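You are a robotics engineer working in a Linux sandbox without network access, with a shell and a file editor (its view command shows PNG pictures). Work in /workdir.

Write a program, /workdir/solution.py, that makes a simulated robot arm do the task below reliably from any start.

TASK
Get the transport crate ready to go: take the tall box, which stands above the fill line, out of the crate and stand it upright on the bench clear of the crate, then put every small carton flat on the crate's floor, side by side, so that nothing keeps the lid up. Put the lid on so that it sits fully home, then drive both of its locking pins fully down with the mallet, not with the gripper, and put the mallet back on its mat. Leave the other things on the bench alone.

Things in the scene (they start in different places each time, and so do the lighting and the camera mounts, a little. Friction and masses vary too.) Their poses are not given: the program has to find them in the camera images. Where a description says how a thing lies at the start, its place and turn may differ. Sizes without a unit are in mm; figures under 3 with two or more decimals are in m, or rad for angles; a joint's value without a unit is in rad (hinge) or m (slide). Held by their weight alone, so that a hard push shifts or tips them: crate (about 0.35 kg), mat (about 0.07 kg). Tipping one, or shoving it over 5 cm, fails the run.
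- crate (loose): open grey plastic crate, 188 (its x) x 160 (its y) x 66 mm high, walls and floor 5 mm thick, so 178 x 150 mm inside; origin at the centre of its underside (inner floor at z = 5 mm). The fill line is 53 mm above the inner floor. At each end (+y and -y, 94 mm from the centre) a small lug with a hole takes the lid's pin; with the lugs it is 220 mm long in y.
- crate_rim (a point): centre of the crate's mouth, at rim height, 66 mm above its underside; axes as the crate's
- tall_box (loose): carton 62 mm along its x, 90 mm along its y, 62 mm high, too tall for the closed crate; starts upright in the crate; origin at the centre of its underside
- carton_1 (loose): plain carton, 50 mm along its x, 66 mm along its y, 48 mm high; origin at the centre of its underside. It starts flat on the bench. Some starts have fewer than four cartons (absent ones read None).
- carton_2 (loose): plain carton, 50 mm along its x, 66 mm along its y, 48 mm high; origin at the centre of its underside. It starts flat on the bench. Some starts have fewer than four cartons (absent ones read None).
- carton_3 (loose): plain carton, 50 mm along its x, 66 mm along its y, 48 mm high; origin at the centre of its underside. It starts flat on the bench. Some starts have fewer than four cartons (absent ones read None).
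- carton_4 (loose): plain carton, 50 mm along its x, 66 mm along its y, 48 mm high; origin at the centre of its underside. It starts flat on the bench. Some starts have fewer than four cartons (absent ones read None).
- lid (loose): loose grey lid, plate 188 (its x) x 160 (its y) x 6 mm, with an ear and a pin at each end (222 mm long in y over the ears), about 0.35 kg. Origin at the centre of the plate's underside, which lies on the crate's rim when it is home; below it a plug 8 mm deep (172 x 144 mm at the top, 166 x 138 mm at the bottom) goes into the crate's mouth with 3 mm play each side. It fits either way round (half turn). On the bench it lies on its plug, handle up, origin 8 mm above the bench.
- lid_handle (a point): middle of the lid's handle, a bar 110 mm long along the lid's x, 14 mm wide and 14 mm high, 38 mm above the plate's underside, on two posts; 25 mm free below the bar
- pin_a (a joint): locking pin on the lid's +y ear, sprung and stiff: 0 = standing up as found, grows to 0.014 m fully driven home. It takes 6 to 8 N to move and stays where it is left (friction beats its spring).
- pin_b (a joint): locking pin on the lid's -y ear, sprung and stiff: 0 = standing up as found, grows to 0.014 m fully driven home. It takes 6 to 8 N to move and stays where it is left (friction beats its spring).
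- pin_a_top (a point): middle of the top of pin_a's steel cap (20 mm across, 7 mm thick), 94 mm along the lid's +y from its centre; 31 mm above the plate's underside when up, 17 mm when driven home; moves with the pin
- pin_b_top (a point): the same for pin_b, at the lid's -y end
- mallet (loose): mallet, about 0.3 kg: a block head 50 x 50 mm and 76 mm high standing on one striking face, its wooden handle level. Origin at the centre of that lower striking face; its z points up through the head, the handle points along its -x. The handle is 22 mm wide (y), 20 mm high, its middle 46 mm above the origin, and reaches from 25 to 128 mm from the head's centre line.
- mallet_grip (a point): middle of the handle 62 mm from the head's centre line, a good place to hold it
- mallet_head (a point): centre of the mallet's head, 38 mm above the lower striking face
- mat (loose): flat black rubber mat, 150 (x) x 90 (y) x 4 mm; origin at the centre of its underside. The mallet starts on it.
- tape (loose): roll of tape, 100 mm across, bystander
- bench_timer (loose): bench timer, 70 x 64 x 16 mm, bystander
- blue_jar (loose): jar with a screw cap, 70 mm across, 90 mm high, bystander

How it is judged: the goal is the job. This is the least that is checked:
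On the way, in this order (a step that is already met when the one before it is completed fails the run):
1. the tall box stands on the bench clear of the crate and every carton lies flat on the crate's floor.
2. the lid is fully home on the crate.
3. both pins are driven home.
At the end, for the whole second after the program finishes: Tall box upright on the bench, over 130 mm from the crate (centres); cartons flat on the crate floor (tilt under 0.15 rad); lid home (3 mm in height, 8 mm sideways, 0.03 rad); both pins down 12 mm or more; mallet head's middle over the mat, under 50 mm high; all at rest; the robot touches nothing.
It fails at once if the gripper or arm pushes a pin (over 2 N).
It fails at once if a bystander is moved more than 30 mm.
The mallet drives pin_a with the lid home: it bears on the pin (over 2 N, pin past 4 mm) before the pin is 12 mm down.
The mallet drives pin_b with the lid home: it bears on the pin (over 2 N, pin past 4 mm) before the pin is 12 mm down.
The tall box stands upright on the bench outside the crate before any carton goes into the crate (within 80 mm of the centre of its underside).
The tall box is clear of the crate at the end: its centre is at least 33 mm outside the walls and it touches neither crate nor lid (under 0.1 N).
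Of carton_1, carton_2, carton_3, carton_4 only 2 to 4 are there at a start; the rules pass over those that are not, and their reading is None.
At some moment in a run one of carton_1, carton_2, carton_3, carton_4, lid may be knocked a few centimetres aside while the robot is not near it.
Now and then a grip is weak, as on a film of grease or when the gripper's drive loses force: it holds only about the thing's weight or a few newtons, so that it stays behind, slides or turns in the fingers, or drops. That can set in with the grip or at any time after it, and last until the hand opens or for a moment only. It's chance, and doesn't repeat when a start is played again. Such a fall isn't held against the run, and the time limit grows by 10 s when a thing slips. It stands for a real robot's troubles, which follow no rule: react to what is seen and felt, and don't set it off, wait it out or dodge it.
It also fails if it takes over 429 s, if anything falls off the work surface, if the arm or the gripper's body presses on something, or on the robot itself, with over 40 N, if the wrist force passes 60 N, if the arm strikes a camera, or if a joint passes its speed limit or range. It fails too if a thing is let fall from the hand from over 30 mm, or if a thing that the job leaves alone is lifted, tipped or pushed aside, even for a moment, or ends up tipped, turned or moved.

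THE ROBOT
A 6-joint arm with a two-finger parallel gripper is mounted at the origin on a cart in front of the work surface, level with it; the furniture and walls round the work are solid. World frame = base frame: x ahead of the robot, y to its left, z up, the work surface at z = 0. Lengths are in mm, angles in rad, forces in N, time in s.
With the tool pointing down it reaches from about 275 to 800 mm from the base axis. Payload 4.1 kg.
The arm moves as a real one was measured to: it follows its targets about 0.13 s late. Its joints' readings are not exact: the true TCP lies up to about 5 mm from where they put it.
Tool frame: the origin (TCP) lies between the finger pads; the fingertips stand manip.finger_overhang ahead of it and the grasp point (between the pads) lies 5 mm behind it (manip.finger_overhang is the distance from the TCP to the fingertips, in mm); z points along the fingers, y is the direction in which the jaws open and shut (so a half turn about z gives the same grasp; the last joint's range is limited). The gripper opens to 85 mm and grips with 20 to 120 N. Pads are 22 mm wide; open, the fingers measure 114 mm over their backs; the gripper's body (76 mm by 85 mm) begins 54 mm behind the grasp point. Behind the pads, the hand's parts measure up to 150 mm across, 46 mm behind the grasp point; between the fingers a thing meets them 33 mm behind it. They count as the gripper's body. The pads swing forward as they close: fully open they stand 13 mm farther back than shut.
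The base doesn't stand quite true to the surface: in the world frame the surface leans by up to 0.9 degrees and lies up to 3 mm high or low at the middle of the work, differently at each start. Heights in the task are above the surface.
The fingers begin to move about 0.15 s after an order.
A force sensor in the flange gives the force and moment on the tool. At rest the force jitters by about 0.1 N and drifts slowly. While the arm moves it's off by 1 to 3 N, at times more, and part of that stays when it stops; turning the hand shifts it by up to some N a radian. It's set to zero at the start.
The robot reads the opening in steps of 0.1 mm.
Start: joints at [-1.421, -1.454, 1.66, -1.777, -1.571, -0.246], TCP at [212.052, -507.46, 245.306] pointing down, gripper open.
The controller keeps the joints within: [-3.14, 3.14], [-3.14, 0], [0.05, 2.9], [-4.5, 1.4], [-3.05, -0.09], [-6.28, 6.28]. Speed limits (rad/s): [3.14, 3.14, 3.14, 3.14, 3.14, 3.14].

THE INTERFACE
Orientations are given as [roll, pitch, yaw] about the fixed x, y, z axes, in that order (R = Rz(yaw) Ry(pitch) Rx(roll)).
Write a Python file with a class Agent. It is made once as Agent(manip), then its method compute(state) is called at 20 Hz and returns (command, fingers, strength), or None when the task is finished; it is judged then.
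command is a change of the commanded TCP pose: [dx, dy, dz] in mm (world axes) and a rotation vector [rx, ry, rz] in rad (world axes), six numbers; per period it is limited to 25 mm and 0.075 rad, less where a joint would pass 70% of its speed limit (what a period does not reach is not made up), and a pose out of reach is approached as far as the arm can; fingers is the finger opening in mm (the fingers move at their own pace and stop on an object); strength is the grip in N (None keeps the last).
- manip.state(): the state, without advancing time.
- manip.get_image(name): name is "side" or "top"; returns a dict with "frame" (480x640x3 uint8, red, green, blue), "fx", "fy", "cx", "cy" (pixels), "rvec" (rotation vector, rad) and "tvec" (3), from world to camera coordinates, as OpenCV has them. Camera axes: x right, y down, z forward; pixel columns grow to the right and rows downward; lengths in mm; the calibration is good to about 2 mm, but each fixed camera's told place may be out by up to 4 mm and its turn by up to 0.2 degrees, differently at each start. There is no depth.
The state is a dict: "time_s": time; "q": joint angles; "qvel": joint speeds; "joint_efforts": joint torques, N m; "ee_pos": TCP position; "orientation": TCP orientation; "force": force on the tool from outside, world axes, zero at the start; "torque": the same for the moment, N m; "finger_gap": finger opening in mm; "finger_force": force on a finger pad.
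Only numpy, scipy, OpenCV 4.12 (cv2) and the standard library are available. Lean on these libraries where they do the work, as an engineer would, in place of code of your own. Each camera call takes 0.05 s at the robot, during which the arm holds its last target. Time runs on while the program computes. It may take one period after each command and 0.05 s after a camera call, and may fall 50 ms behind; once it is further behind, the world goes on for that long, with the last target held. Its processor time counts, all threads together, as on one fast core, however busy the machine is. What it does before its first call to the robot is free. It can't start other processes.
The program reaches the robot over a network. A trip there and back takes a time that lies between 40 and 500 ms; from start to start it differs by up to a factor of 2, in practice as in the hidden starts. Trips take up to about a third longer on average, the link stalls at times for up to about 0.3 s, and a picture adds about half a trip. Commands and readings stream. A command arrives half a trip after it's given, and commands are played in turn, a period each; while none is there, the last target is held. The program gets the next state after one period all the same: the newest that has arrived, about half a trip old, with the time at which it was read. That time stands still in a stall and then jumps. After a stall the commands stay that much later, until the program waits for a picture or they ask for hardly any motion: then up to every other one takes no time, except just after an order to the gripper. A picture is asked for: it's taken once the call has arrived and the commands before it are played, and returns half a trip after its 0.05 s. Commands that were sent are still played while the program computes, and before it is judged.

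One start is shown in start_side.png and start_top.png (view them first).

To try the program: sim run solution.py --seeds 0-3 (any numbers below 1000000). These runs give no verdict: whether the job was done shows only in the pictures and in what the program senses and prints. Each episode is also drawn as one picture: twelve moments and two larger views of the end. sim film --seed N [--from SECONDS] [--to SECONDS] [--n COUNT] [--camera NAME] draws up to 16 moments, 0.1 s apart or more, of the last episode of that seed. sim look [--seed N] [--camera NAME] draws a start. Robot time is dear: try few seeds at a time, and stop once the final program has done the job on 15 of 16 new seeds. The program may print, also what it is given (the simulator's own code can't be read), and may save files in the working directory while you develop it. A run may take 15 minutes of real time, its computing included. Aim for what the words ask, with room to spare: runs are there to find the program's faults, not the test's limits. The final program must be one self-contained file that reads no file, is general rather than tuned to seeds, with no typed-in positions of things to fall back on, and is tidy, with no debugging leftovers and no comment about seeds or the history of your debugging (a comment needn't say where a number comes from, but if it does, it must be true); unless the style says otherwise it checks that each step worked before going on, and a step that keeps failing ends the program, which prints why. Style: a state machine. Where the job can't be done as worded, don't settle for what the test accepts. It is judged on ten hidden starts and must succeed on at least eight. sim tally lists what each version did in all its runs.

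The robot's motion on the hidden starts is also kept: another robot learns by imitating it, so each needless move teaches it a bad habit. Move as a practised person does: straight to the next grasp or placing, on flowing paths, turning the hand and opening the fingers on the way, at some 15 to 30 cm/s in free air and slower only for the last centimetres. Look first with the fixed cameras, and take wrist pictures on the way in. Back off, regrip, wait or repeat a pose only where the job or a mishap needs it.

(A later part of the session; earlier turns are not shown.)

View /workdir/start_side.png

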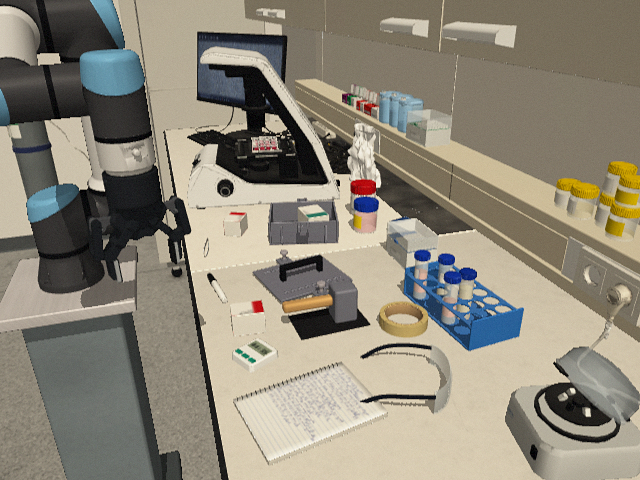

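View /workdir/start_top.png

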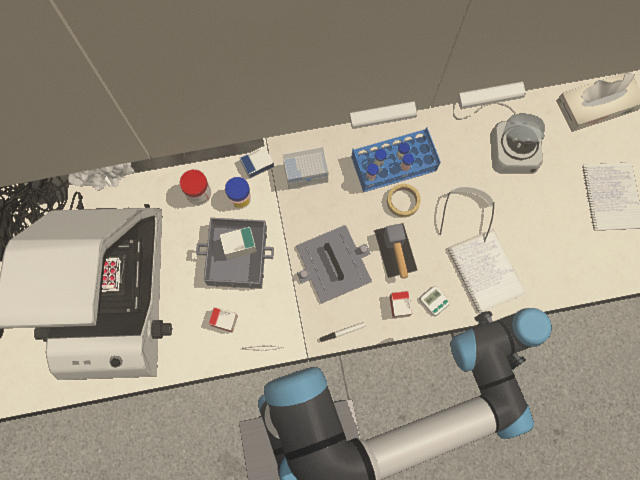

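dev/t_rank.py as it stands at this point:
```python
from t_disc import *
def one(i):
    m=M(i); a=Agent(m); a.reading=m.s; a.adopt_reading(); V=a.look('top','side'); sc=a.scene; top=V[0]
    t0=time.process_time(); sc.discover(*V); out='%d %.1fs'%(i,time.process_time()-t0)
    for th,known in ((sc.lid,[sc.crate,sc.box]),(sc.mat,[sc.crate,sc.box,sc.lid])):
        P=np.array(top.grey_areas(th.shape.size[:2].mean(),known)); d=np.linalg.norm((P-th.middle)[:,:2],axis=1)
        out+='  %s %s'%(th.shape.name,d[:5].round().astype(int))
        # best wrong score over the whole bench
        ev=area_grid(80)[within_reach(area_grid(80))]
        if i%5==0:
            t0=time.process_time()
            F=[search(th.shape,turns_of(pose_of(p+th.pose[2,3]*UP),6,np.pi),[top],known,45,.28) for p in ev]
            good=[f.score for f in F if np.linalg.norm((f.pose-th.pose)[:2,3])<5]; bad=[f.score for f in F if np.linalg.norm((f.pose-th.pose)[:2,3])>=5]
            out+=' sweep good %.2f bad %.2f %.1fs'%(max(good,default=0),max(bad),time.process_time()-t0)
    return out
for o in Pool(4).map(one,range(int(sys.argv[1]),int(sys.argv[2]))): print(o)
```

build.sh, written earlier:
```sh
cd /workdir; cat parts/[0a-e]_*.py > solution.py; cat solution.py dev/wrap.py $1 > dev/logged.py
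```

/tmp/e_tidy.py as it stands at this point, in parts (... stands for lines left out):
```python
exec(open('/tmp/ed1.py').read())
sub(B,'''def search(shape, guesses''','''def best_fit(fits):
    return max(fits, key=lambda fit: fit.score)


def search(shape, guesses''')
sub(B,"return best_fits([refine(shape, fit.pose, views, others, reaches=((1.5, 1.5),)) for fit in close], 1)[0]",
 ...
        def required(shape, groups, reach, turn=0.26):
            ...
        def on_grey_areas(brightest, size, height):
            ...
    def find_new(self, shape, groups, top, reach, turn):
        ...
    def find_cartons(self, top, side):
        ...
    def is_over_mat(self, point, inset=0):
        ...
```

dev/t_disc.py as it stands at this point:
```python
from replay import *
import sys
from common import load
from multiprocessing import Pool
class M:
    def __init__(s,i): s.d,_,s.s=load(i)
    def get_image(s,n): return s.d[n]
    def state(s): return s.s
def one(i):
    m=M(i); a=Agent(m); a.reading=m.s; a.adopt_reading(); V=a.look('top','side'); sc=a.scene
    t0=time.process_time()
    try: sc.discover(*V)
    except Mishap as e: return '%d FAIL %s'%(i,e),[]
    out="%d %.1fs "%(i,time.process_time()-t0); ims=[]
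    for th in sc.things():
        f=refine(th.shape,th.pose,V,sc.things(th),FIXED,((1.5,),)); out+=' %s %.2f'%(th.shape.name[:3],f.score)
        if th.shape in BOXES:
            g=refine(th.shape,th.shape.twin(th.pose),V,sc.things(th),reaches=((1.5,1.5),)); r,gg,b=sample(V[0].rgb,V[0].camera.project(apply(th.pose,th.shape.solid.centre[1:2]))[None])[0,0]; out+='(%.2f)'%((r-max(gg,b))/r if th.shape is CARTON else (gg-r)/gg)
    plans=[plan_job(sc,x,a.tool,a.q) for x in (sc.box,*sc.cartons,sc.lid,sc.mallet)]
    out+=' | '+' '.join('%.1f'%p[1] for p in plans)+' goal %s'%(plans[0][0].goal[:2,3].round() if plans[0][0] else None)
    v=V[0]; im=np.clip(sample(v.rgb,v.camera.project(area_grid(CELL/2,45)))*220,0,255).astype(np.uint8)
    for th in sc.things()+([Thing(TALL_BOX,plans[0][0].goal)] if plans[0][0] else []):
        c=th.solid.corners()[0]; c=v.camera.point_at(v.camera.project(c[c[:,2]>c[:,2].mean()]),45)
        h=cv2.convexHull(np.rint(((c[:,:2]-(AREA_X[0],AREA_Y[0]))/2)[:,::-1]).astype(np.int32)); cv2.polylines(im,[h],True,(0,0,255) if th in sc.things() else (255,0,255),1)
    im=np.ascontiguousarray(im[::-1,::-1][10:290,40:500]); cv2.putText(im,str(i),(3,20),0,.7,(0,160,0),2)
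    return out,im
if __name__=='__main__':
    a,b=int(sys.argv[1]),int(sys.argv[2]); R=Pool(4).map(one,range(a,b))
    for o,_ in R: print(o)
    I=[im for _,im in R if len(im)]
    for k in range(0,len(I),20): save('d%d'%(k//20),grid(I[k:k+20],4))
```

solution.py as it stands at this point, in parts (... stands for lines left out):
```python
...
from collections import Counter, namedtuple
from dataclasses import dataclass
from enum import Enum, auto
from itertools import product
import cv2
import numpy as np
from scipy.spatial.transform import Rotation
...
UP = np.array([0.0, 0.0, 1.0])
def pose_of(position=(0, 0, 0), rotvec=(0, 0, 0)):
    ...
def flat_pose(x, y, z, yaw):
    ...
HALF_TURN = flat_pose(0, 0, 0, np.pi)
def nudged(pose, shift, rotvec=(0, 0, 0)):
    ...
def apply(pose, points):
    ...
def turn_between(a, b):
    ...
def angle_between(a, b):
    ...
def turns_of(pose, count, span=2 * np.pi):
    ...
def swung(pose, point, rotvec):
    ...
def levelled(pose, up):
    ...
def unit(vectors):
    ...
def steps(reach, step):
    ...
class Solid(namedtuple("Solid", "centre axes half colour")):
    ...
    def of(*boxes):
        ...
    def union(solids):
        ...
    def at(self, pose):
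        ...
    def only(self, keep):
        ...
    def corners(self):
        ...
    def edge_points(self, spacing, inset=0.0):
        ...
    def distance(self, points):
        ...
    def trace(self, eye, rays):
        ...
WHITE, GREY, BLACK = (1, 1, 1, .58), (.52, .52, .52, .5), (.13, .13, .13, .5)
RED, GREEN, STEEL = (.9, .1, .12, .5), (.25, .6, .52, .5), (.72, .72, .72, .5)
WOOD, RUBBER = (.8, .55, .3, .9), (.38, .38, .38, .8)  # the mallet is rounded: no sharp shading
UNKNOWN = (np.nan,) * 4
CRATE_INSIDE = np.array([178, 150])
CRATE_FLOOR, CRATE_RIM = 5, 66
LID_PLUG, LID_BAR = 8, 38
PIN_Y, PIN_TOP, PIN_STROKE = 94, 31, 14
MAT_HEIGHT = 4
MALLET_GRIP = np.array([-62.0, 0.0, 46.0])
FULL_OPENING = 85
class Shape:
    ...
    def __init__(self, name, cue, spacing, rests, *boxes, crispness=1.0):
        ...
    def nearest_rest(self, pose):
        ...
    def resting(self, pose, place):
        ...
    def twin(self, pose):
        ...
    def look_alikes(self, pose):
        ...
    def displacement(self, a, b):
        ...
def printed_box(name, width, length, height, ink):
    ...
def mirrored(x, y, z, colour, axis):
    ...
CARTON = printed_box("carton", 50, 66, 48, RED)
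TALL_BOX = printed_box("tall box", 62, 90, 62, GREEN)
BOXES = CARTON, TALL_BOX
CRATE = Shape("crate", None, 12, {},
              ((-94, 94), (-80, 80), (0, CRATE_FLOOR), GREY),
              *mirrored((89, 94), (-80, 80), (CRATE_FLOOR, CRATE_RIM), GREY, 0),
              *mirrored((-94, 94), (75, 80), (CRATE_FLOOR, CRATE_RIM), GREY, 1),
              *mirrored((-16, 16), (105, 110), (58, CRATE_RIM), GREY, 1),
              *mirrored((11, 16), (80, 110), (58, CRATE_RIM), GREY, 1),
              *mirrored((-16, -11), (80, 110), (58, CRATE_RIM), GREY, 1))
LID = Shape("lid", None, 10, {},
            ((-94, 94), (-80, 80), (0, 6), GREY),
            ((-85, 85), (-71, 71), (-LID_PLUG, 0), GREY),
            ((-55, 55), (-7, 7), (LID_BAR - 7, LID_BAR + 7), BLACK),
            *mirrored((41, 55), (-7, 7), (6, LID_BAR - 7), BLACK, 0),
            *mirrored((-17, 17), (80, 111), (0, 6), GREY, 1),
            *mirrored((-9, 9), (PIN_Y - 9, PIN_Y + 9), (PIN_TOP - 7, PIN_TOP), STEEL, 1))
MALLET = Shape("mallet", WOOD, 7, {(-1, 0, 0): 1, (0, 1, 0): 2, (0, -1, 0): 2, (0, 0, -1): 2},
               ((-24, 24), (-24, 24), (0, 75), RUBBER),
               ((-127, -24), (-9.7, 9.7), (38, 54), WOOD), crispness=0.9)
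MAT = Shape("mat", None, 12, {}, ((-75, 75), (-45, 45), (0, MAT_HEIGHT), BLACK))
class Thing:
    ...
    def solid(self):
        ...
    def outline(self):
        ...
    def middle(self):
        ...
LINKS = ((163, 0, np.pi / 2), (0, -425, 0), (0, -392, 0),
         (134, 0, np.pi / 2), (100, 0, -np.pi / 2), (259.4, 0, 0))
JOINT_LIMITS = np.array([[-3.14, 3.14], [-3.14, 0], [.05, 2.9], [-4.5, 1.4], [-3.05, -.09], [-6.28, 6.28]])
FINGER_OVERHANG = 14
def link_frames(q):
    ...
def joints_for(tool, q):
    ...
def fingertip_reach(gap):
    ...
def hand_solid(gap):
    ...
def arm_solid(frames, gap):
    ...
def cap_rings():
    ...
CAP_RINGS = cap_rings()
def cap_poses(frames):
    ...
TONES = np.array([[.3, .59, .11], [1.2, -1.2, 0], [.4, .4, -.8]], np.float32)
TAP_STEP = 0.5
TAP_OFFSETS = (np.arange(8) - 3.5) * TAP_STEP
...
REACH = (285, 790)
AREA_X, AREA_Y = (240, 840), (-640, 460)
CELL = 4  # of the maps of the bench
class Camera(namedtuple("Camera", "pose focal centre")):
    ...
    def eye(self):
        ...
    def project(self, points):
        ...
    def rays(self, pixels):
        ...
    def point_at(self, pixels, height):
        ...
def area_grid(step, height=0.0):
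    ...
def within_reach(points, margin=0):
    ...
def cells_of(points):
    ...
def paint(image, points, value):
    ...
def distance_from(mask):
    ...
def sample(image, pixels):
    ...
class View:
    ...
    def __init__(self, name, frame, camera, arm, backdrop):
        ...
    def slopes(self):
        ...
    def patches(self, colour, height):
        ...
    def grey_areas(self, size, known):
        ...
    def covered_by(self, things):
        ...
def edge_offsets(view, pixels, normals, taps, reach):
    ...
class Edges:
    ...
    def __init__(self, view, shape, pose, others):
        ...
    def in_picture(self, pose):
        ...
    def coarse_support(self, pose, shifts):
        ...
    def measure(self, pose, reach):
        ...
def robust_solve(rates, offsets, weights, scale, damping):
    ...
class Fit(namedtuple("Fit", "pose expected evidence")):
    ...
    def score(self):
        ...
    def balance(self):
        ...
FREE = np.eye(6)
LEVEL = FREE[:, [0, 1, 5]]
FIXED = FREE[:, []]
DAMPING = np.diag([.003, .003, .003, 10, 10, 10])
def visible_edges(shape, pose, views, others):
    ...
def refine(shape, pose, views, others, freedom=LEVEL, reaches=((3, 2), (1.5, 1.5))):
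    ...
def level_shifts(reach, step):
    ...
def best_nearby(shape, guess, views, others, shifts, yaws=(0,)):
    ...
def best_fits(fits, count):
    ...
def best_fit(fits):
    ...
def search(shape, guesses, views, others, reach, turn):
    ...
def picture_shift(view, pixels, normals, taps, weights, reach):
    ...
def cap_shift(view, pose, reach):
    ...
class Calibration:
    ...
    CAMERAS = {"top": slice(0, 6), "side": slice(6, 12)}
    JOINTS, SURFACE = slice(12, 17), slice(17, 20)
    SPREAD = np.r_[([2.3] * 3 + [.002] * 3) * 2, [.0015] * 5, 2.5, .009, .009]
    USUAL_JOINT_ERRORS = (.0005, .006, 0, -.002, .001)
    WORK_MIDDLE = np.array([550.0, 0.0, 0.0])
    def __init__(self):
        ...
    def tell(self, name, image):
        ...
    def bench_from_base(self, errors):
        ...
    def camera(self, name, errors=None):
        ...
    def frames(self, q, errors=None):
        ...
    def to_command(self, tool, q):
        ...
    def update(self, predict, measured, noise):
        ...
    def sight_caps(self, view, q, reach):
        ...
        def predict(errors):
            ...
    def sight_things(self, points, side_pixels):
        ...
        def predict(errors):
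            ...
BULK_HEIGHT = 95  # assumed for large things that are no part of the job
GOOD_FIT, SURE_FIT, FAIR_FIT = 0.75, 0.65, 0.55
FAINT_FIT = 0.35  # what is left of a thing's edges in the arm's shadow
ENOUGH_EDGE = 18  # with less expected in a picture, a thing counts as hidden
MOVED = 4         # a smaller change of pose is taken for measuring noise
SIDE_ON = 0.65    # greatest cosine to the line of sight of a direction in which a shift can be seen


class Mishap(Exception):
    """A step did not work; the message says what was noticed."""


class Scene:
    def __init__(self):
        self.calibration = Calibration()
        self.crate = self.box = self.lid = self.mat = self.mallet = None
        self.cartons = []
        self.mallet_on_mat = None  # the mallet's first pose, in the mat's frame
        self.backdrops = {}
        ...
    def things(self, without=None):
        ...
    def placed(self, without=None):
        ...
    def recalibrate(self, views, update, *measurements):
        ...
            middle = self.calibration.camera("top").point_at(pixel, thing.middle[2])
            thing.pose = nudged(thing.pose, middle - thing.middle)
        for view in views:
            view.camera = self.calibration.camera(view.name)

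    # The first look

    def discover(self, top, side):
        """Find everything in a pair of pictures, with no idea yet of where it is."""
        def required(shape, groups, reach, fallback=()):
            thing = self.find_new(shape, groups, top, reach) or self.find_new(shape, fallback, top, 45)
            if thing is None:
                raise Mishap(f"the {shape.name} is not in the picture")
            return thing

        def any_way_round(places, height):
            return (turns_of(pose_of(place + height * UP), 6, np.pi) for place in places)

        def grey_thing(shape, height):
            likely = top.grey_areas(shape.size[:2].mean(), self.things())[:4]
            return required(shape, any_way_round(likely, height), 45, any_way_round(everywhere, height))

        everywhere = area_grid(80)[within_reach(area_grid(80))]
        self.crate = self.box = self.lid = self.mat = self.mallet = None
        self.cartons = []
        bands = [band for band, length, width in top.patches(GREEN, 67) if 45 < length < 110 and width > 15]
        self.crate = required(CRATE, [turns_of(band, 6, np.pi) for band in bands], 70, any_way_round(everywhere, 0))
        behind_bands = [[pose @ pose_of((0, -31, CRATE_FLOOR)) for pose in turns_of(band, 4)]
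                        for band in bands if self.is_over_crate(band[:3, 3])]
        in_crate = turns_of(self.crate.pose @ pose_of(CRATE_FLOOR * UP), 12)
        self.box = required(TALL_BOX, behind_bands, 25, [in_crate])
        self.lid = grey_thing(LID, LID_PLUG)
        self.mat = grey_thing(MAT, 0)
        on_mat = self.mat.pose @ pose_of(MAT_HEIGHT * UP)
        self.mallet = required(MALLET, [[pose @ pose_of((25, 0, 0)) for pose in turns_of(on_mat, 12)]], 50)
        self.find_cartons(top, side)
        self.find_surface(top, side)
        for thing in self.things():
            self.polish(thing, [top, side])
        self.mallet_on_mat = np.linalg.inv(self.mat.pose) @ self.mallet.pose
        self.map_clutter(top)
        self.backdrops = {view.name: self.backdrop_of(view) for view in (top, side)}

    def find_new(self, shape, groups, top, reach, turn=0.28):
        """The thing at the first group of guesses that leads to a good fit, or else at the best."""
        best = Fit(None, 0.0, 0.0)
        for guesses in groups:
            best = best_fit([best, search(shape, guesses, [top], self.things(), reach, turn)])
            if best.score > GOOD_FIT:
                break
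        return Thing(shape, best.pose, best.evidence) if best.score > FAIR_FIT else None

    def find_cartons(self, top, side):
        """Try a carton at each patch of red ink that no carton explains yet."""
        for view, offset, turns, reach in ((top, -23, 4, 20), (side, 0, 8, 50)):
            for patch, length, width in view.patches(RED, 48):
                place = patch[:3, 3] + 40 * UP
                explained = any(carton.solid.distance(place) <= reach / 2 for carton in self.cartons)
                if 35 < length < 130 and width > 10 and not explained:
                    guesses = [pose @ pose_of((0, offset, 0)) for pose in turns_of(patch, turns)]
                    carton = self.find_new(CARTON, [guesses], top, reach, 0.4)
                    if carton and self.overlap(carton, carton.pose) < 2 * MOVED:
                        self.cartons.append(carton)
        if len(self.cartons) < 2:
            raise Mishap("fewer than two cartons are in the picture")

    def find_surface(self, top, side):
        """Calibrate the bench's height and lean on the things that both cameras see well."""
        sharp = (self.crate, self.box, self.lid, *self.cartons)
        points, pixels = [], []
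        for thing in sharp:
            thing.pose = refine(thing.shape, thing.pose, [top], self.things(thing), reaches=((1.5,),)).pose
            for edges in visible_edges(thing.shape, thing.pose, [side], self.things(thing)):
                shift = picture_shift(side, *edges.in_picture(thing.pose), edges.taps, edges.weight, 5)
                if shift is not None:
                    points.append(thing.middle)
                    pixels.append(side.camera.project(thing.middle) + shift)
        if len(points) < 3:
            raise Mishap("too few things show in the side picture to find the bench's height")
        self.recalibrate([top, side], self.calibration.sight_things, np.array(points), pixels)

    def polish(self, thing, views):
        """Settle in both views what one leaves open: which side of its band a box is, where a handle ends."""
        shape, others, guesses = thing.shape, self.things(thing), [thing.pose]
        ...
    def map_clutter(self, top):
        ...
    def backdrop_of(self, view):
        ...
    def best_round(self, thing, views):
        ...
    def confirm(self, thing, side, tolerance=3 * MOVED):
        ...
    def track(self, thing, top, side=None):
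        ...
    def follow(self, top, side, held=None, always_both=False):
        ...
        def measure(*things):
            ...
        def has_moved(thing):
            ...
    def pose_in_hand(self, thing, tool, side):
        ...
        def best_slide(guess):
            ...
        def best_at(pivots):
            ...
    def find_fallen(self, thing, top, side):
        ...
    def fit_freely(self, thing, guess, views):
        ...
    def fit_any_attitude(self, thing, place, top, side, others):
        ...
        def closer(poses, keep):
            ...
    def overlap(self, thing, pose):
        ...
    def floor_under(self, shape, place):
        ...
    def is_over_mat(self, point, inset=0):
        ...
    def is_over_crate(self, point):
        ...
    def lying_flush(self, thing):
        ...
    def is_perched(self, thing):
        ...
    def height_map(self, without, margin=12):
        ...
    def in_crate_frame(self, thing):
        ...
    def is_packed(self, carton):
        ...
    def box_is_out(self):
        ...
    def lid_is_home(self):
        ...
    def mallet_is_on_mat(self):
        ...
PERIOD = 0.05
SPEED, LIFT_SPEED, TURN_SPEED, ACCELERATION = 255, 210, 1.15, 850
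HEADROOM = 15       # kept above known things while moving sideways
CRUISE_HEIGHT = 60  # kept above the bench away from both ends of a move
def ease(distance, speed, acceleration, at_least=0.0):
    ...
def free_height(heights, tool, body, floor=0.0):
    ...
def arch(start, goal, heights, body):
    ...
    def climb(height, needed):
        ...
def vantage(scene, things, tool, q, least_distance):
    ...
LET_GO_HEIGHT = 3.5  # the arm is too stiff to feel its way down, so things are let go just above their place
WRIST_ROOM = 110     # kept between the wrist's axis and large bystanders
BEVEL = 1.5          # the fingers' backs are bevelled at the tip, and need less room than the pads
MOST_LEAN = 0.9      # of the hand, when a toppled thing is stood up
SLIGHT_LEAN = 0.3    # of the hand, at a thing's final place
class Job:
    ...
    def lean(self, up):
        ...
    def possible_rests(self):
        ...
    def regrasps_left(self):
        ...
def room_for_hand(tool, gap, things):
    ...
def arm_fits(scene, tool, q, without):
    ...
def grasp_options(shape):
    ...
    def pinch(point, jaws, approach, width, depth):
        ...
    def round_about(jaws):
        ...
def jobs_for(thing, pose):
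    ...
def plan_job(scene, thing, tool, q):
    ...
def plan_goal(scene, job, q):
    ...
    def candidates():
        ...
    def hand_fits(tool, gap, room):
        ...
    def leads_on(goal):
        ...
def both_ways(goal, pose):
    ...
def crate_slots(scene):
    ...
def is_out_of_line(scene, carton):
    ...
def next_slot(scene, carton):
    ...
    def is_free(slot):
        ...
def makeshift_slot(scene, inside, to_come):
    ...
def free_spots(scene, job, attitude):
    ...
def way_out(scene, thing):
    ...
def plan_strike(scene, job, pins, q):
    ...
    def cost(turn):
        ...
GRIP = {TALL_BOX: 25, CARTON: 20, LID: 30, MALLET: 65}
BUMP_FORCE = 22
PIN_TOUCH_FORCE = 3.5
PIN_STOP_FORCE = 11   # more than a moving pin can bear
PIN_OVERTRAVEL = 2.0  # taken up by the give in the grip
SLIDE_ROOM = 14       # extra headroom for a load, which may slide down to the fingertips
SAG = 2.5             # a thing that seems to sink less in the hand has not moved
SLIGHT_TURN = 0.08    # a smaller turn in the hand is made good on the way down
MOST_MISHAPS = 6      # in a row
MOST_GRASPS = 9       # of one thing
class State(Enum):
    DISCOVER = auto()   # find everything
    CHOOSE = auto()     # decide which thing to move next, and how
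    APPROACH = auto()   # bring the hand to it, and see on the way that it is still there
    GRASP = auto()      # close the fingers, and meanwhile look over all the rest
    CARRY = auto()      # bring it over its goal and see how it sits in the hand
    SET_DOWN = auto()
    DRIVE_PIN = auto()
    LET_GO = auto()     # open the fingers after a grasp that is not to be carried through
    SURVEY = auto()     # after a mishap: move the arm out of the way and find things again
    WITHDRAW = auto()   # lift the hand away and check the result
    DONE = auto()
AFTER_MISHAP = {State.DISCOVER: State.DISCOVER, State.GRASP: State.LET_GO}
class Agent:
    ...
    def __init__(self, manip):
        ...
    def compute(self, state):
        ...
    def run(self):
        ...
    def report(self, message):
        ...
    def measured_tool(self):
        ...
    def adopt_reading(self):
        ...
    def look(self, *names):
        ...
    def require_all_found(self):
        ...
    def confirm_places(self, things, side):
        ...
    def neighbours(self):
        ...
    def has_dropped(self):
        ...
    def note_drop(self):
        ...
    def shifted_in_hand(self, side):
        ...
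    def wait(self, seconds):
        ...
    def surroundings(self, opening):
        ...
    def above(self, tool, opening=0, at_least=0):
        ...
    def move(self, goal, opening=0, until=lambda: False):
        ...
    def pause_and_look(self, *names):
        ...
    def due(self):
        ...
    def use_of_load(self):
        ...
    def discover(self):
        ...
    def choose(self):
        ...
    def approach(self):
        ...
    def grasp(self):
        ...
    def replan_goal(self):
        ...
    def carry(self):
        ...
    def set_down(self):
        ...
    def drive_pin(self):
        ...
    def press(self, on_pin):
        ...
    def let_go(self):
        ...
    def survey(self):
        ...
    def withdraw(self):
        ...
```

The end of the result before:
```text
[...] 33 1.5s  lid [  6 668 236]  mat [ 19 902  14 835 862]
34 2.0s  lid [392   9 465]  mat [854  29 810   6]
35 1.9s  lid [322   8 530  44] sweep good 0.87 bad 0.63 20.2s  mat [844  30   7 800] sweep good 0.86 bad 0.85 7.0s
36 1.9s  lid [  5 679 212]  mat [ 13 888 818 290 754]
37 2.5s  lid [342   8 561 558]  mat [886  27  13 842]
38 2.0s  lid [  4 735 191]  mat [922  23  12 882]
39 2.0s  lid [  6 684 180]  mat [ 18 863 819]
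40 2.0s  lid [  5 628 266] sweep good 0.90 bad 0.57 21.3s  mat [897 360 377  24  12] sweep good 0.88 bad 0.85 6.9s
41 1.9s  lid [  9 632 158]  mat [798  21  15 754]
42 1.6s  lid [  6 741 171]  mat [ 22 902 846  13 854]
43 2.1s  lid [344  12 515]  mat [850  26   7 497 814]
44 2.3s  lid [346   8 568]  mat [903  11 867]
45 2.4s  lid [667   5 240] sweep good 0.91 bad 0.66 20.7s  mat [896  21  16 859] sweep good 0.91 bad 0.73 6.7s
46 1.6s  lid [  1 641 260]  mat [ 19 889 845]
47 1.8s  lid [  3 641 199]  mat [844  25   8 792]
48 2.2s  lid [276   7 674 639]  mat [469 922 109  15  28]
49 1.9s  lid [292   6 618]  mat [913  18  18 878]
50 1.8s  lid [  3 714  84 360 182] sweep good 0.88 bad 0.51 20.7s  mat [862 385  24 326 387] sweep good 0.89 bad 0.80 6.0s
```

```bash
cd /workdir/dev; export OMP_NUM_THREADS=1 OPENBLAS_NUM_THREADS=1
cat > t_rank.py <<'EOF'
from t_disc import *
def one(i):
    m=M(i); a=Agent(m); a.reading=m.s; a.adopt_reading(); V=a.look('top','side'); sc=a.scene; top=V[0]
    import copy
    t0=time.process_time(); sc.discover(*V); out='%d'%i
    known=[sc.crate,sc.box,sc.lid]; th=sc.mallet
    ev=area_grid(80)[within_reach(area_grid(80))]
    P=top.grey_areas(120,known)[:5]
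    for name,PP in (('grey',P),('all',ev))[:1+(i%4==2)]:
        t0=time.process_time()
        F=[search(MALLET,[p@pose_of((25,0,0)) for p in turns_of(pose_of(p+4*UP),12)],[top],known,50,.28) for p in PP]
        isg=[MALLET.displacement(f.pose,th.pose)<25 for f in F]
        g=best_fit([f for f,x in zip(F,isg) if x]+[Fit(th.pose,0,0)]); b=best_fit([f for f,x in zip(F,isg) if not x]+[Fit(th.pose,0,0)])
        out+='  %s good %.2f/%.0f bad %.2f/%.0f d %.0f %.1fs'%(name,g.score,g.expected,b.score,b.expected,np.linalg.norm((b.pose-th.pose)[:3,3]),time.process_time()-t0)
    f=search(MAT,turns_of(th.pose@pose_of((-25,0,-4)),6,np.pi),[top],known+[th],45,.28)
    out+=' | mat %.2f/%.0f moved %.1f rel %s'%(f.score,f.expected,np.linalg.norm((f.pose-sc.mat.pose)[:3,3]),(np.linalg.inv(th.pose)@f.pose)[[0,1,1],[3,3,0]].round(2))
    W=[(np.linalg.norm((p[:3,3]-apply(th.pose,(-76,0,0)))[:2]).round(),round(l),round(w)) for p,l,w in top.patches(WOOD,58) if l>30]
    return out+' wood '+str([tuple(map(int,w)) for w in W])
for o in Pool(4).map(one,range(int(sys.argv[1]),int(sys.argv[2]))): print(o)
EOF
python3 t_rank.py 0 51
```

```text
0  grey good 0.00/0 bad 0.50/49 d 537 1.3s | mat 0.93/30 moved 0.5 rel [-39.4  -0.1   0. ] wood [(554, 44, 18), (230, 101, 95), (2, 105, 27)]
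1  grey good 0.00/0 bad 0.46/51 d 68 0.8s | mat 0.96/48 moved 0.5 rel [-29.4  -5.3   0.1] wood [(555, 46, 18), (125, 101, 95), (2, 99, 27)]
2  grey good 0.38/51 bad 0.39/47 d 890 1.2s  all good 0.38/51 bad 0.83/29 d 105 20.8s | mat 0.95/44 moved 0.1 rel [-38.3  -8.9   0.1] wood [(562, 44, 19), (228, 100, 94), (1, 106, 25)]
3  grey good 0.00/0 bad 0.41/50 d 16 0.9s | mat 0.93/30 moved 0.3 rel [-37.2  -1.6   0.1] wood [(528, 46, 19), (208, 98, 96), (1, 105, 27)]
4  grey good 0.00/0 bad 0.37/48 d 91 0.9s | mat 0.95/38 moved 1.1 rel [-31.7  -4.7  -0. ] wood [(561, 44, 20), (168, 98, 95), (2, 106, 26)]
5  grey good 0.37/49 bad 0.33/49 d 944 1.1s | mat 0.93/29 moved 0.6 rel [-36.4  -2.6  -0. ] wood [(549, 46, 19), (164, 101, 97), (2, 108, 26)]
6  grey good 0.00/0 bad 0.39/51 d 793 1.1s  all good 0.35/50 bad 0.68/32 d 350 20.9s | mat 0.94/33 moved 0.3 rel [-40.4  -5.1   0.1] wood [(581, 45, 19), (209, 100, 95), (2, 106, 27)]
7  grey good 0.52/48 bad 0.39/51 d 694 0.8s | mat 0.95/38 moved 0.6 rel [-10.2  33.8   1. ] wood [(532, 47, 21), (178, 100, 98), (3, 101, 25)]
8  grey good 0.45/49 bad 0.40/51 d 720 1.2s | mat 0.95/43 moved 0.3 rel [-38.3   3.3  -0.1] wood [(589, 46, 21), (281, 104, 97), (1, 108, 27)]
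9  grey good 0.00/0 bad 0.42/51 d 706 1.0s | mat 0.95/38 moved 0.3 rel [-40.2   1.7   0.1] wood [(510, 46, 19), (217, 102, 98), (1, 106, 26)]
10  grey good 0.00/0 bad 0.44/49 d 3 0.9s  all good 0.00/0 bad 0.62/4 d 329 20.7s | mat 0.94/37 moved 0.3 rel [-41.2   4.7   0.1] wood [(504, 44, 17), (169, 98, 96), (1, 105, 27)]
11  grey good 0.00/0 bad 0.51/49 d 706 1.1s | mat 0.96/44 moved 0.1 rel [-38.3  -1.    0.1] wood [(523, 46, 21), (266, 101, 95), (2, 106, 28)]
12  grey good 0.50/50 bad 0.36/49 d 945 1.0s | mat 0.92/27 moved 0.7 rel [-42.2   7.2  -0.1] wood [(559, 44, 19), (170, 98, 96), (1, 107, 26)]
13  grey good 0.00/0 bad 0.38/50 d 195 1.4s | mat 0.94/39 moved 1.0 rel [-38.3  -9.5   0. ] wood [(517, 46, 20), (194, 102, 96), (0, 106, 26)]
14  grey good 0.00/0 bad 0.43/48 d 104 1.0s  all good 0.00/0 bad 0.67/10 d 339 20.4s | mat 0.95/41 moved 0.1 rel [-35.2   1.6   0.1] wood [(507, 45, 18), (188, 94, 94), (1, 104, 26)]
15  grey good 0.00/0 bad 0.36/49 d 964 1.1s | mat 0.91/28 moved 0.5 rel [-34.5  -3.6  -0.1] wood [(589, 44, 18), (171, 98, 95), (1, 105, 25)]
16  grey good 0.00/0 bad 0.34/49 d 945 1.1s | mat 0.94/38 moved 0.5 rel [-20.3   1.9   0.1] wood [(596, 47, 19), (224, 104, 95), (1, 107, 27)]
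17  grey good 0.00/0 bad 0.44/50 d 4 1.1s | mat 0.92/25 moved 0.6 rel [-38.8   5.9   0.1] wood [(568, 44, 18), (163, 98, 95), (1, 105, 26)]
18  grey good 0.00/0 bad 0.41/51 d 726 0.9s  all good 0.00/0 bad 0.73/14 d 257 19.8s | mat 0.94/32 moved 0.2 rel [-38.9  -7.    0.1] wood [(549, 46, 20), (240, 98, 96), (1, 105, 25)]
19  grey good 0.00/0 bad 0.34/49 d 8 1.0s | mat 0.95/38 moved 0.1 rel [-35.1  -6.7   0.1] wood [(547, 44, 18), (168, 98, 96), (1, 107, 26)]
20  grey good 0.00/0 bad 0.36/48 d 96 1.1s | mat 0.95/38 moved 0.4 rel [-28.5 -11.1   0.1] wood [(562, 46, 20), (169, 98, 96), (1, 109, 28)]
21  grey good 0.38/49 bad 0.34/49 d 929 1.0s | mat 0.94/34 moved 0.6 rel [-33.9  -2.3  -0. ] wood [(542, 46, 20), (234, 102, 95), (2, 106, 27)]
22  grey good 0.00/0 bad 0.40/51 d 755 0.8s  all good 0.00/0 bad 0.62/34 d 190 21.0s | mat 0.95/37 moved 0.5 rel [-31.6   2.4  -0.1] wood [(562, 44, 18), (256, 96, 71), (1, 103, 26)]
23  grey good 0.00/0 bad 0.58/49 d 538 1.3s | mat 0.91/35 moved 0.7 rel [-7.2  1.7  0.5] wood [(585, 39, 16), (221, 96, 96), (1, 101, 24)]
24  grey good 0.00/0 bad 0.37/50 d 377 1.3s | mat 0.91/32 moved 0.3 rel [-35.   -4.8   0.1] wood [(585, 46, 22), (210, 102, 94), (2, 106, 26)]
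25  grey good 0.00/0 bad 0.35/49 d 915 0.6s | mat 0.95/37 moved 0.7 rel [-8.9  4.8  0.4] wood [(497, 45, 20), (115, 98, 98), (1, 102, 28)]
26  grey good 0.00/0 bad 0.44/48 d 101 0.8s  all good 0.00/0 bad 0.69/28 d 418 20.2s | mat 0.95/38 moved 0.6 rel [-33.2  -5.3  -0. ] wood [(532, 46, 20), (210, 98, 96), (1, 104, 26)]
27  grey good 0.00/0 bad 0.42/51 d 797 1.2s | mat 0.94/36 moved 0.6 rel [-34.    6.2   0.1] wood [(536, 47, 21), (206, 102, 98), (2, 108, 27)]
28  grey good 0.00/0 bad 0.51/49 d 713 1.4s | mat 0.96/49 moved 0.4 rel [-10.4  22.6   1. ] wood [(561, 46, 20), (176, 98, 98), (3, 100, 26)]
29  grey good 0.00/0 bad 0.42/51 d 742 0.9s | mat 0.96/45 moved 0.3 rel [-31.7  -8.7   0.1] wood [(548, 45, 18), (222, 100, 96), (1, 109, 27)]
30  grey good 0.34/50 bad 0.40/50 d 788 0.9s  all good 0.35/50 bad 0.80/11 d 271 21.1s | mat 0.94/34 moved 1.0 rel [-30.4   1.1  -0. ] wood [(599, 45, 21), (219, 98, 96), (2, 107, 27)]
31  grey good 0.00/0 bad 0.41/48 d 763 1.5s | mat 0.95/38 moved 1.0 rel [-39.1  -0.1  -0.1] wood [(521, 46, 21), (169, 101, 94), (2, 105, 27)]
32  grey good 0.00/0 bad 0.39/48 d 97 0.8s | mat 0.93/38 moved 1.0 rel [-38.9 -14.6   0.1] wood [(548, 44, 18), (176, 98, 98), (1, 107, 27)]
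33  grey good 0.48/50 bad 0.37/47 d 921 1.2s | mat 0.93/29 moved 0.8 rel [-40.4  10.   -0.1] wood [(595, 46, 18), (190, 98, 96), (2, 106, 26)]
34  grey good 0.39/49 bad 0.41/51 d 734 1.0s  all good 0.40/49 bad 0.72/26 d 212 21.1s | mat 0.95/37 moved 0.4 rel [-29.9  -9.6  -0. ] wood [(520, 45, 20), (233, 102, 96), (1, 109, 28)]
35  grey good 0.00/0 bad 0.41/51 d 725 1.1s | mat 0.95/43 moved 0.3 rel [-40.7 -11.3   0.1] wood [(520, 45, 20), (188, 100, 96), (1, 107, 26)]
36  grey good 0.00/0 bad 0.42/47 d 910 1.2s | mat 0.94/35 moved 0.7 rel [-11.7  39.1   1. ] wood [(480, 45, 20), (180, 98, 96), (3, 102, 26)]
37  grey good 0.35/49 bad 0.40/47 d 901 1.0s | mat 0.94/33 moved 0.5 rel [-39.   -1.    0.1] wood [(587, 45, 18), (202, 102, 95), (1, 107, 26)]
38  grey good 0.34/50 bad 0.36/49 d 964 1.0s  all good 0.34/50 bad 0.68/33 d 671 18.4s | mat 0.93/33 moved 0.6 rel [-39.1  -0.1   0.1] wood [(605, 45, 19), (200, 96, 94), (0, 103, 23)]
39  grey good 0.00/0 bad 0.41/51 d 752 0.7s | mat 0.95/42 moved 0.7 rel [-37.2   4.7  -0.1] wood [(474, 45, 19), (56, 198, 96)]
40  grey good 0.00/0 bad 0.50/47 d 418 1.5s | mat 0.94/34 moved 0.5 rel [-33.1   0.   -0.1] wood [(574, 46, 19), (173, 95, 58), (2, 103, 24)]
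41  grey good 0.45/49 bad 0.45/47 d 97 1.0s | mat 0.95/35 moved 0.7 rel [-38.1   9.5  -0. ] wood [(478, 42, 18), (188, 96, 92), (1, 104, 23)]
42  grey good 0.00/0 bad 0.43/50 d 28 1.3s  all good 0.00/0 bad 0.77/36 d 584 20.6s | mat 0.94/33 moved 0.8 rel [-14.8   6.7   0. ] wood [(604, 47, 21), (259, 100, 98), (2, 104, 26)]
43  grey good 0.00/0 bad 0.51/49 d 539 1.0s | mat 0.92/36 moved 0.6 rel [-32.9  -9.1   0.1] wood [(556, 46, 19), (229, 102, 96), (2, 104, 27)]
44  grey good 0.54/50 bad 0.37/47 d 935 0.8s | mat 0.93/28 moved 0.9 rel [-37.7  13.5  -0.1] wood [(610, 44, 19), (212, 100, 95), (2, 106, 26)]
45  grey good 0.00/0 bad 0.38/47 d 922 1.0s | mat 0.94/42 moved 0.5 rel [-27.1  -0.6  -0.1] wood [(558, 42, 16), (204, 98, 96), (0, 104, 25)]
46  grey good 0.00/0 bad 0.40/47 d 898 0.8s  all good 0.00/0 bad 0.76/12 d 253 20.6s | mat 0.95/42 moved 0.6 rel [-35.2   9.   -0.2] wood [(509, 45, 19), (50, 196, 96)]
47  grey good 0.00/0 bad 0.42/48 d 102 1.1s | mat 0.95/42 moved 0.3 rel [-35.7  -1.1   0.1] wood [(545, 43, 18), (187, 95, 54), (1, 105, 25)]
48  grey good 0.00/0 bad 0.43/47 d 440 1.3s | mat 0.87/33 moved 0.9 rel [-28.6   8.   -0.2] wood [(657, 44, 20), (271, 98, 96), (2, 105, 27)]
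49  grey good 0.00/0 bad 0.36/49 d 948 0.8s | mat 0.94/33 moved 0.7 rel [-29.1   7.7   0.3] wood [(663, 43, 17), (287, 100, 96), (4, 103, 27)]
50  grey good 0.00/0 bad 0.45/59 d 369 1.0s  all good 0.00/0 bad 0.67/16 d 466 14.9s | mat 0.96/44 moved 0.1 rel [-32.8  -5.8   0.1] wood [(556, 47, 21), (232, 100, 94), (2, 106, 27)]
```

```bash
cd /workdir && cat > /tmp/e_grey2.py <<'EOF'
exec(open('/tmp/ed1.py').read())
between(C,"    def discover(self, top, side):","    def find_surface(",'''    def discover(self, top, side):
        """Find everything in a pair of pictures, with no idea yet of where it is."""
        def required(shape, likely, reach, unlikely):
            fit = self.first_good_fit(shape, likely, top, reach)
            if fit.score < SURE_FIT:
                fit = best_fit([fit, self.first_good_fit(shape, unlikely, top, 45)])
            if fit.score < FAIR_FIT:
                raise Mishap(f"the {shape.name} is not in the picture")
            return Thing(shape, fit.pose, fit.evidence)

        self.crate = self.box = self.lid = self.mat = self.mallet = None
        self.cartons = []
        everywhere = area_grid(80)[within_reach(area_grid(80))]
        bands = [band for band, length, width in top.patches(GREEN, 67) if 45 < length < 110 and width > 15]
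        under_bands = [turns_of(band, 6, np.pi) for band in bands]
        self.crate = required(CRATE, under_bands, 70, any_way_round(everywhere, 0))
        behind_bands = [[pose @ pose_of((0, -31, CRATE_FLOOR)) for pose in turns_of(band, 4)]
                        for band in bands if self.is_over_crate(band[:3, 3])]
        self.box = required(TALL_BOX, behind_bands, 25, [turns_of(nudged(self.crate.pose, CRATE_FLOOR * UP), 12)])
        grey = top.grey_areas(170, self.things())[:4]
        self.lid = required(LID, any_way_round(grey, LID_PLUG), 45, any_way_round(everywhere, LID_PLUG))
        self.find_mallet_and_mat(top)
        self.find_cartons(top, side)
        self.find_surface(top, side)
        for thing in self.things():
            self.polish(thing, [top, side])
        self.mallet_on_mat = np.linalg.inv(self.mat.pose) @ self.mallet.pose
        self.map_clutter(top)
        self.backdrops = {view.name: self.backdrop_of(view) for view in (top, side)}

    def first_good_fit(self, shape, groups, top, reach, turn=0.28):
        """The fit from the first group of guesses that leads to a good one, or else the best."""
        best = Fit(None, 0.0, 0.0)
        for guesses in groups:
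            best = best_fit([best, search(shape, guesses, [top], self.things(), reach, turn)])
            if best.score > GOOD_FIT:
                break
        return best

    def find_mallet_and_mat(self, top):
        """A dark patch is taken for the mat only if the mallet lies on it; those near wood are tried first."""
        known = self.things()
        wood = [patch[:3, 3] for patch, length, _ in top.patches(WOOD, 55) if length > 70]
        places = sorted(top.grey_areas(120, known),
                        key=lambda place: min((np.linalg.norm(place - patch) for patch in wood), default=0))
        for guesses in any_way_round(places, 0):
            mat = Thing(MAT, search(MAT, guesses, [top], known, 50, 0.28).pose)
            on_mat = [pose @ pose_of((25, 0, MAT_HEIGHT)) for pose in turns_of(mat.pose, 12)]
            fit = search(MALLET, on_mat, [top], known + [mat], 50, 0.28)
            mallet = Thing(MALLET, fit.pose, fit.evidence)
            under = search(MAT, [mat.pose], [top], known + [mallet], 30, 0.1)
            if all(f.score > FAIR_FIT and f.expected > ENOUGH_EDGE for f in (fit, under)):
                self.mallet, self.mat = mallet, Thing(MAT, under.pose, under.evidence)
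                return
        raise Mishap("the mallet on its mat is not in the picture")

    def find_cartons(self, top, side):
        """Try a carton at each patch of red ink that no carton explains yet."""
        for view, offset, turns, reach in ((top, -23, 4, 20), (side, 0, 8, 50)):
            for patch, length, width in view.patches(RED, 48):
                place = patch[:3, 3] + 40 * UP
                explained = any(carton.solid.distance(place) <= reach / 2 for carton in self.cartons)
                if 35 < length < 130 and width > 10 and not explained:
                    guesses = [pose @ pose_of((0, offset, 0)) for pose in turns_of(patch, turns)]
                    fit = self.first_good_fit(CARTON, [guesses], top, reach, 0.4)
                    carton = Thing(CARTON, fit.pose, fit.evidence)
                    if fit.score > FAIR_FIT and self.overlap(carton, carton.pose) < 2 * MOVED:
                        self.cartons.append(carton)
        if len(self.cartons) < 2:
            raise Mishap("fewer than two cartons are in the picture")

''')
sub(C,'''class Scene:''','''def any_way_round(places, height):
    """For each place, guesses at the pose of a thing that looks the same after a half turn."""
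    return (turns_of(pose_of(place + height * UP), 6, np.pi) for place in places)


class Scene:''')
EOF
python3 /tmp/e_grey2.py && sh build.sh && python3 -m pyflakes solution.py; awk 'length>116{print FILENAME": "FNR": "length}' parts/*.py; cd dev; export OMP_NUM_THREADS=1 OPENBLAS_NUM_THREADS=1
cat > t_cmp.py <<'EOF'
from t_disc import *
import importlib.util
sp=importlib.util.spec_from_file_location('old','/tmp/before_tidy.py'); old=importlib.util.module_from_spec(sp); sys.modules['old']=old; sp.loader.exec_module(old)
def go(A,i):
    m=M(i); a=A(m); a.reading=m.s; a.adopt_reading(); V=a.look('top','side'); t0=time.process_time(); a.scene.discover(*V); return a.scene,time.process_time()-t0,V
def one(i):
    try: n,tn,V=go(Agent,i)
    except Mishap as e: return '%d FAIL %s'%(i,e)
    F=[refine(th.shape,th.pose,V[:1],n.things(th),FIXED,((1.5,),)) for th in (n.mat,n.mallet)]
    s='%d %.1fs mat %.2f/%.0f mallet %.2f/%.0f'%(i,tn,F[0].score,F[0].expected,F[1].score,F[1].expected)
    try: o,to,_=go(old.Agent,i)
    except old.Mishap as e: return s+' old failed'
    return s+' old %.1fs n %d/%d diff '%(to,len(n.cartons),len(o.cartons))+' '.join('%.1f'%np.linalg.norm(a.middle-b.middle) for a,b in zip(n.things(),o.things()))
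for o in Pool(4).map(one,range(int(sys.argv[1]),int(sys.argv[2]))): print(o)
EOF
python3 t_cmp.py 0 51
```

```text
0 1.7s mat 0.93/30 mallet 0.96/37 old 1.4s n 3/3 diff 0.0 0.0 0.0 0.0 0.0 0.0 0.0 0.0
1 1.7s mat 0.95/42 mallet 0.99/29 old 1.4s n 2/2 diff 0.0 0.0 0.0 0.0 0.0 0.0 0.0
2 1.7s mat 0.95/44 mallet 0.97/36 old 1.3s n 2/2 diff 0.0 0.0 0.0 0.0 0.0 0.0 0.0
3 1.5s mat 0.94/30 mallet 1.00/37 old 1.5s n 4/4 diff 0.0 0.0 0.0 0.0 0.0 0.0 0.0 0.0 0.0
4 1.7s mat 0.94/38 mallet 0.90/34 old 1.7s n 3/3 diff 0.0 0.0 0.0 0.0 0.0 0.0 0.0 0.0
5 2.0s mat 0.93/29 mallet 0.96/34 old 1.9s n 4/4 diff 0.0 0.0 0.0 0.0 0.0 0.0 0.0 0.0 0.0
6 1.9s mat 0.93/31 mallet 0.98/38 old 1.6s n 4/4 diff 0.0 0.0 0.0 0.0 0.0 0.0 0.0 0.0 0.0
7 1.8s mat 0.94/38 mallet 0.91/28 old 1.7s n 2/2 diff 0.0 0.0 0.0 0.0 0.0 0.0 0.0
8 2.1s mat 0.95/44 mallet 0.98/33 old 2.1s n 4/4 diff 0.0 0.0 0.0 0.0 0.0 0.0 0.0 0.0 0.0
9 2.0s mat 0.95/38 mallet 0.96/37 old 1.3s n 2/2 diff 0.0 0.0 0.0 0.0 0.0 0.0 0.0
10 1.8s mat 0.94/35 mallet 1.02/39 old 1.8s n 4/4 diff 0.0 0.0 0.0 0.0 0.0 0.0 0.0 0.0 0.0
11 1.6s mat 0.95/44 mallet 1.01/34 old 1.5s n 2/2 diff 0.0 0.0 0.0 0.0 0.0 0.0 0.0
12 1.9s mat 0.91/25 mallet 0.99/39 old 2.1s n 3/3 diff 0.0 0.0 0.0 0.1 0.2 0.0 0.0 0.0
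13 2.3s mat 0.95/38 mallet 0.99/35 old 1.9s n 4/4 diff 0.0 0.0 0.0 0.0 0.0 0.0 0.0 0.0 0.0
14 1.4s mat 0.95/41 mallet 0.98/36 old 1.7s n 2/2 diff 0.0 0.0 0.0 0.0 0.0 0.0 0.0
15 2.0s mat 0.91/28 mallet 0.77/34 old 1.4s n 2/2 diff 0.0 0.0 0.0 0.0 0.0 0.0 0.0
16 1.7s mat 0.92/35 mallet 0.94/33 old 1.6s n 3/3 diff 0.0 0.0 0.0 0.0 0.1 0.0 0.0 0.0
17 1.3s mat 0.92/25 mallet 0.91/39 old 1.5s n 3/3 diff 0.0 0.0 0.0 0.0 0.0 0.0 0.0 0.0
18 1.7s mat 0.95/43 mallet 1.00/35 old 1.7s n 4/4 diff 0.0 0.0 0.0 0.0 0.0 0.0 0.0 0.0 0.0
19 1.4s mat 0.95/38 mallet 0.97/35 old 1.3s n 3/3 diff 0.0 0.0 0.0 0.0 0.0 0.0 0.0 0.0
20 1.7s mat 0.95/40 mallet 0.93/33 old 1.8s n 4/4 diff 0.0 0.0 0.0 0.0 0.0 0.0 0.0 0.0 0.0
21 1.8s mat 0.94/34 mallet 0.94/33 old 1.7s n 2/2 diff 0.0 0.0 0.0 0.0 0.0 0.0 0.0
22 2.2s mat 0.95/36 mallet 0.85/32 old 1.7s n 3/3 diff 0.0 0.0 0.0 0.0 0.0 0.0 0.0 0.0
23 1.3s mat 0.91/35 mallet 0.66/35 old 1.4s n 2/2 diff 0.0 0.0 0.0 0.0 0.0 0.0 0.0
24 2.7s mat 0.92/32 mallet 0.98/36 old 2.7s n 2/2 diff 0.0 0.0 0.0 0.0 0.0 0.0 0.0
25 1.9s mat 0.93/37 mallet 0.89/31 old 1.4s n 2/2 diff 0.0 0.0 0.0 0.0 0.0 0.0 0.0
26 1.4s mat 0.95/38 mallet 0.97/34 old 1.8s n 2/2 diff 0.0 0.0 0.0 0.0 0.0 0.0 0.0
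27 1.8s mat 0.94/36 mallet 1.00/37 old 1.2s n 2/2 diff 0.0 0.0 0.0 0.0 0.0 0.0 0.0
28 1.9s mat 0.96/49 mallet 1.01/28 old 2.1s n 2/2 diff 0.0 0.0 0.0 0.0 0.0 0.0 0.0
29 2.0s mat 0.95/40 mallet 0.92/34 old 2.0s n 4/4 diff 0.0 0.0 0.0 0.0 0.0 0.0 0.0 0.0 0.0
30 1.8s mat 0.93/32 mallet 0.94/34 old 1.6s n 2/2 diff 0.0 0.0 0.0 0.0 0.0 0.0 0.0
31 1.2s mat 0.94/38 mallet 1.02/35 old 1.2s n 2/2 diff 0.0 0.0 0.0 0.0 0.0 0.0 0.0
32 1.6s mat 0.95/38 mallet 1.00/36 old 1.1s n 2/2 diff 0.0 0.0 0.0 0.0 0.0 0.0 0.0
33 1.1s mat 0.93/29 mallet 0.89/39 old 1.1s n 2/2 diff 0.0 0.0 0.0 0.0 0.0 0.0 0.0
34 1.2s mat 0.94/37 mallet 0.94/30 old 1.4s n 2/2 diff 0.0 0.0 0.0 0.0 0.0 0.0 0.0
35 1.6s mat 0.95/43 mallet 0.97/37 old 2.0s n 4/4 diff 0.0 0.0 0.0 0.0 0.0 0.0 0.0 0.0 0.0
36 1.4s mat 0.94/35 mallet 1.01/34 old 1.3s n 2/2 diff 0.0 0.0 0.0 0.0 0.1 0.0 0.0
37 1.5s mat 0.94/33 mallet 0.96/34 old 1.6s n 4/4 diff 0.0 0.0 0.0 0.0 0.0 0.0 0.0 0.0 0.0
38 1.2s mat 0.93/33 mallet 0.73/35 old 1.2s n 2/2 diff 0.0 0.0 0.0 0.0 0.2 0.0 0.0
39 1.4s mat 0.95/42 mallet 0.90/28 old 1.5s n 4/4 diff 0.0 0.0 0.0 0.0 0.0 0.0 0.0 0.0 0.0
40 1.2s mat 0.94/31 mallet 1.00/35 old 1.2s n 3/3 diff 0.0 0.0 0.0 0.0 0.0 0.0 0.0 0.0
41 1.2s mat 0.95/35 mallet 0.95/38 old 1.2s n 2/2 diff 0.0 0.0 0.0 0.0 0.0 0.0 0.0
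42 1.2s mat 0.93/32 mallet 0.97/34 old 1.3s n 3/3 diff 0.0 0.0 0.0 0.0 0.0 0.0 0.0 0.0
43 1.7s mat 0.93/35 mallet 1.00/33 old 1.8s n 3/3 diff 0.0 0.0 0.0 0.0 0.0 0.0 0.0 0.0
44 1.3s mat 0.92/28 mallet 0.97/39 old 1.4s n 4/4 diff 0.0 0.0 0.0 0.0 0.0 0.0 0.0 0.0 0.0
45 1.4s mat 0.93/43 mallet 0.76/31 old 1.4s n 4/4 diff 0.0 0.0 0.0 0.0 0.0 0.0 0.0 0.0 0.0
46 2.0s mat 0.95/42 mallet 0.90/28 old 1.5s n 2/2 diff 0.0 0.0 0.0 0.0 0.0 0.0 0.0
47 1.2s mat 0.95/41 mallet 1.00/36 old 1.6s n 3/3 diff 0.0 0.0 0.0 0.0 0.0 0.0 0.0 0.0
48 1.5s mat 0.86/32 mallet 0.89/37 old 1.5s n 2/2 diff 0.0 0.0 0.0 0.0 0.0 0.0 0.0
49 1.1s mat 0.93/33 mallet 0.89/36 old 1.3s n 2/2 diff 0.0 0.0 0.0 0.0 0.0 0.0 0.0
50 1.4s mat 0.96/45 mallet 1.00/34 old failed
```

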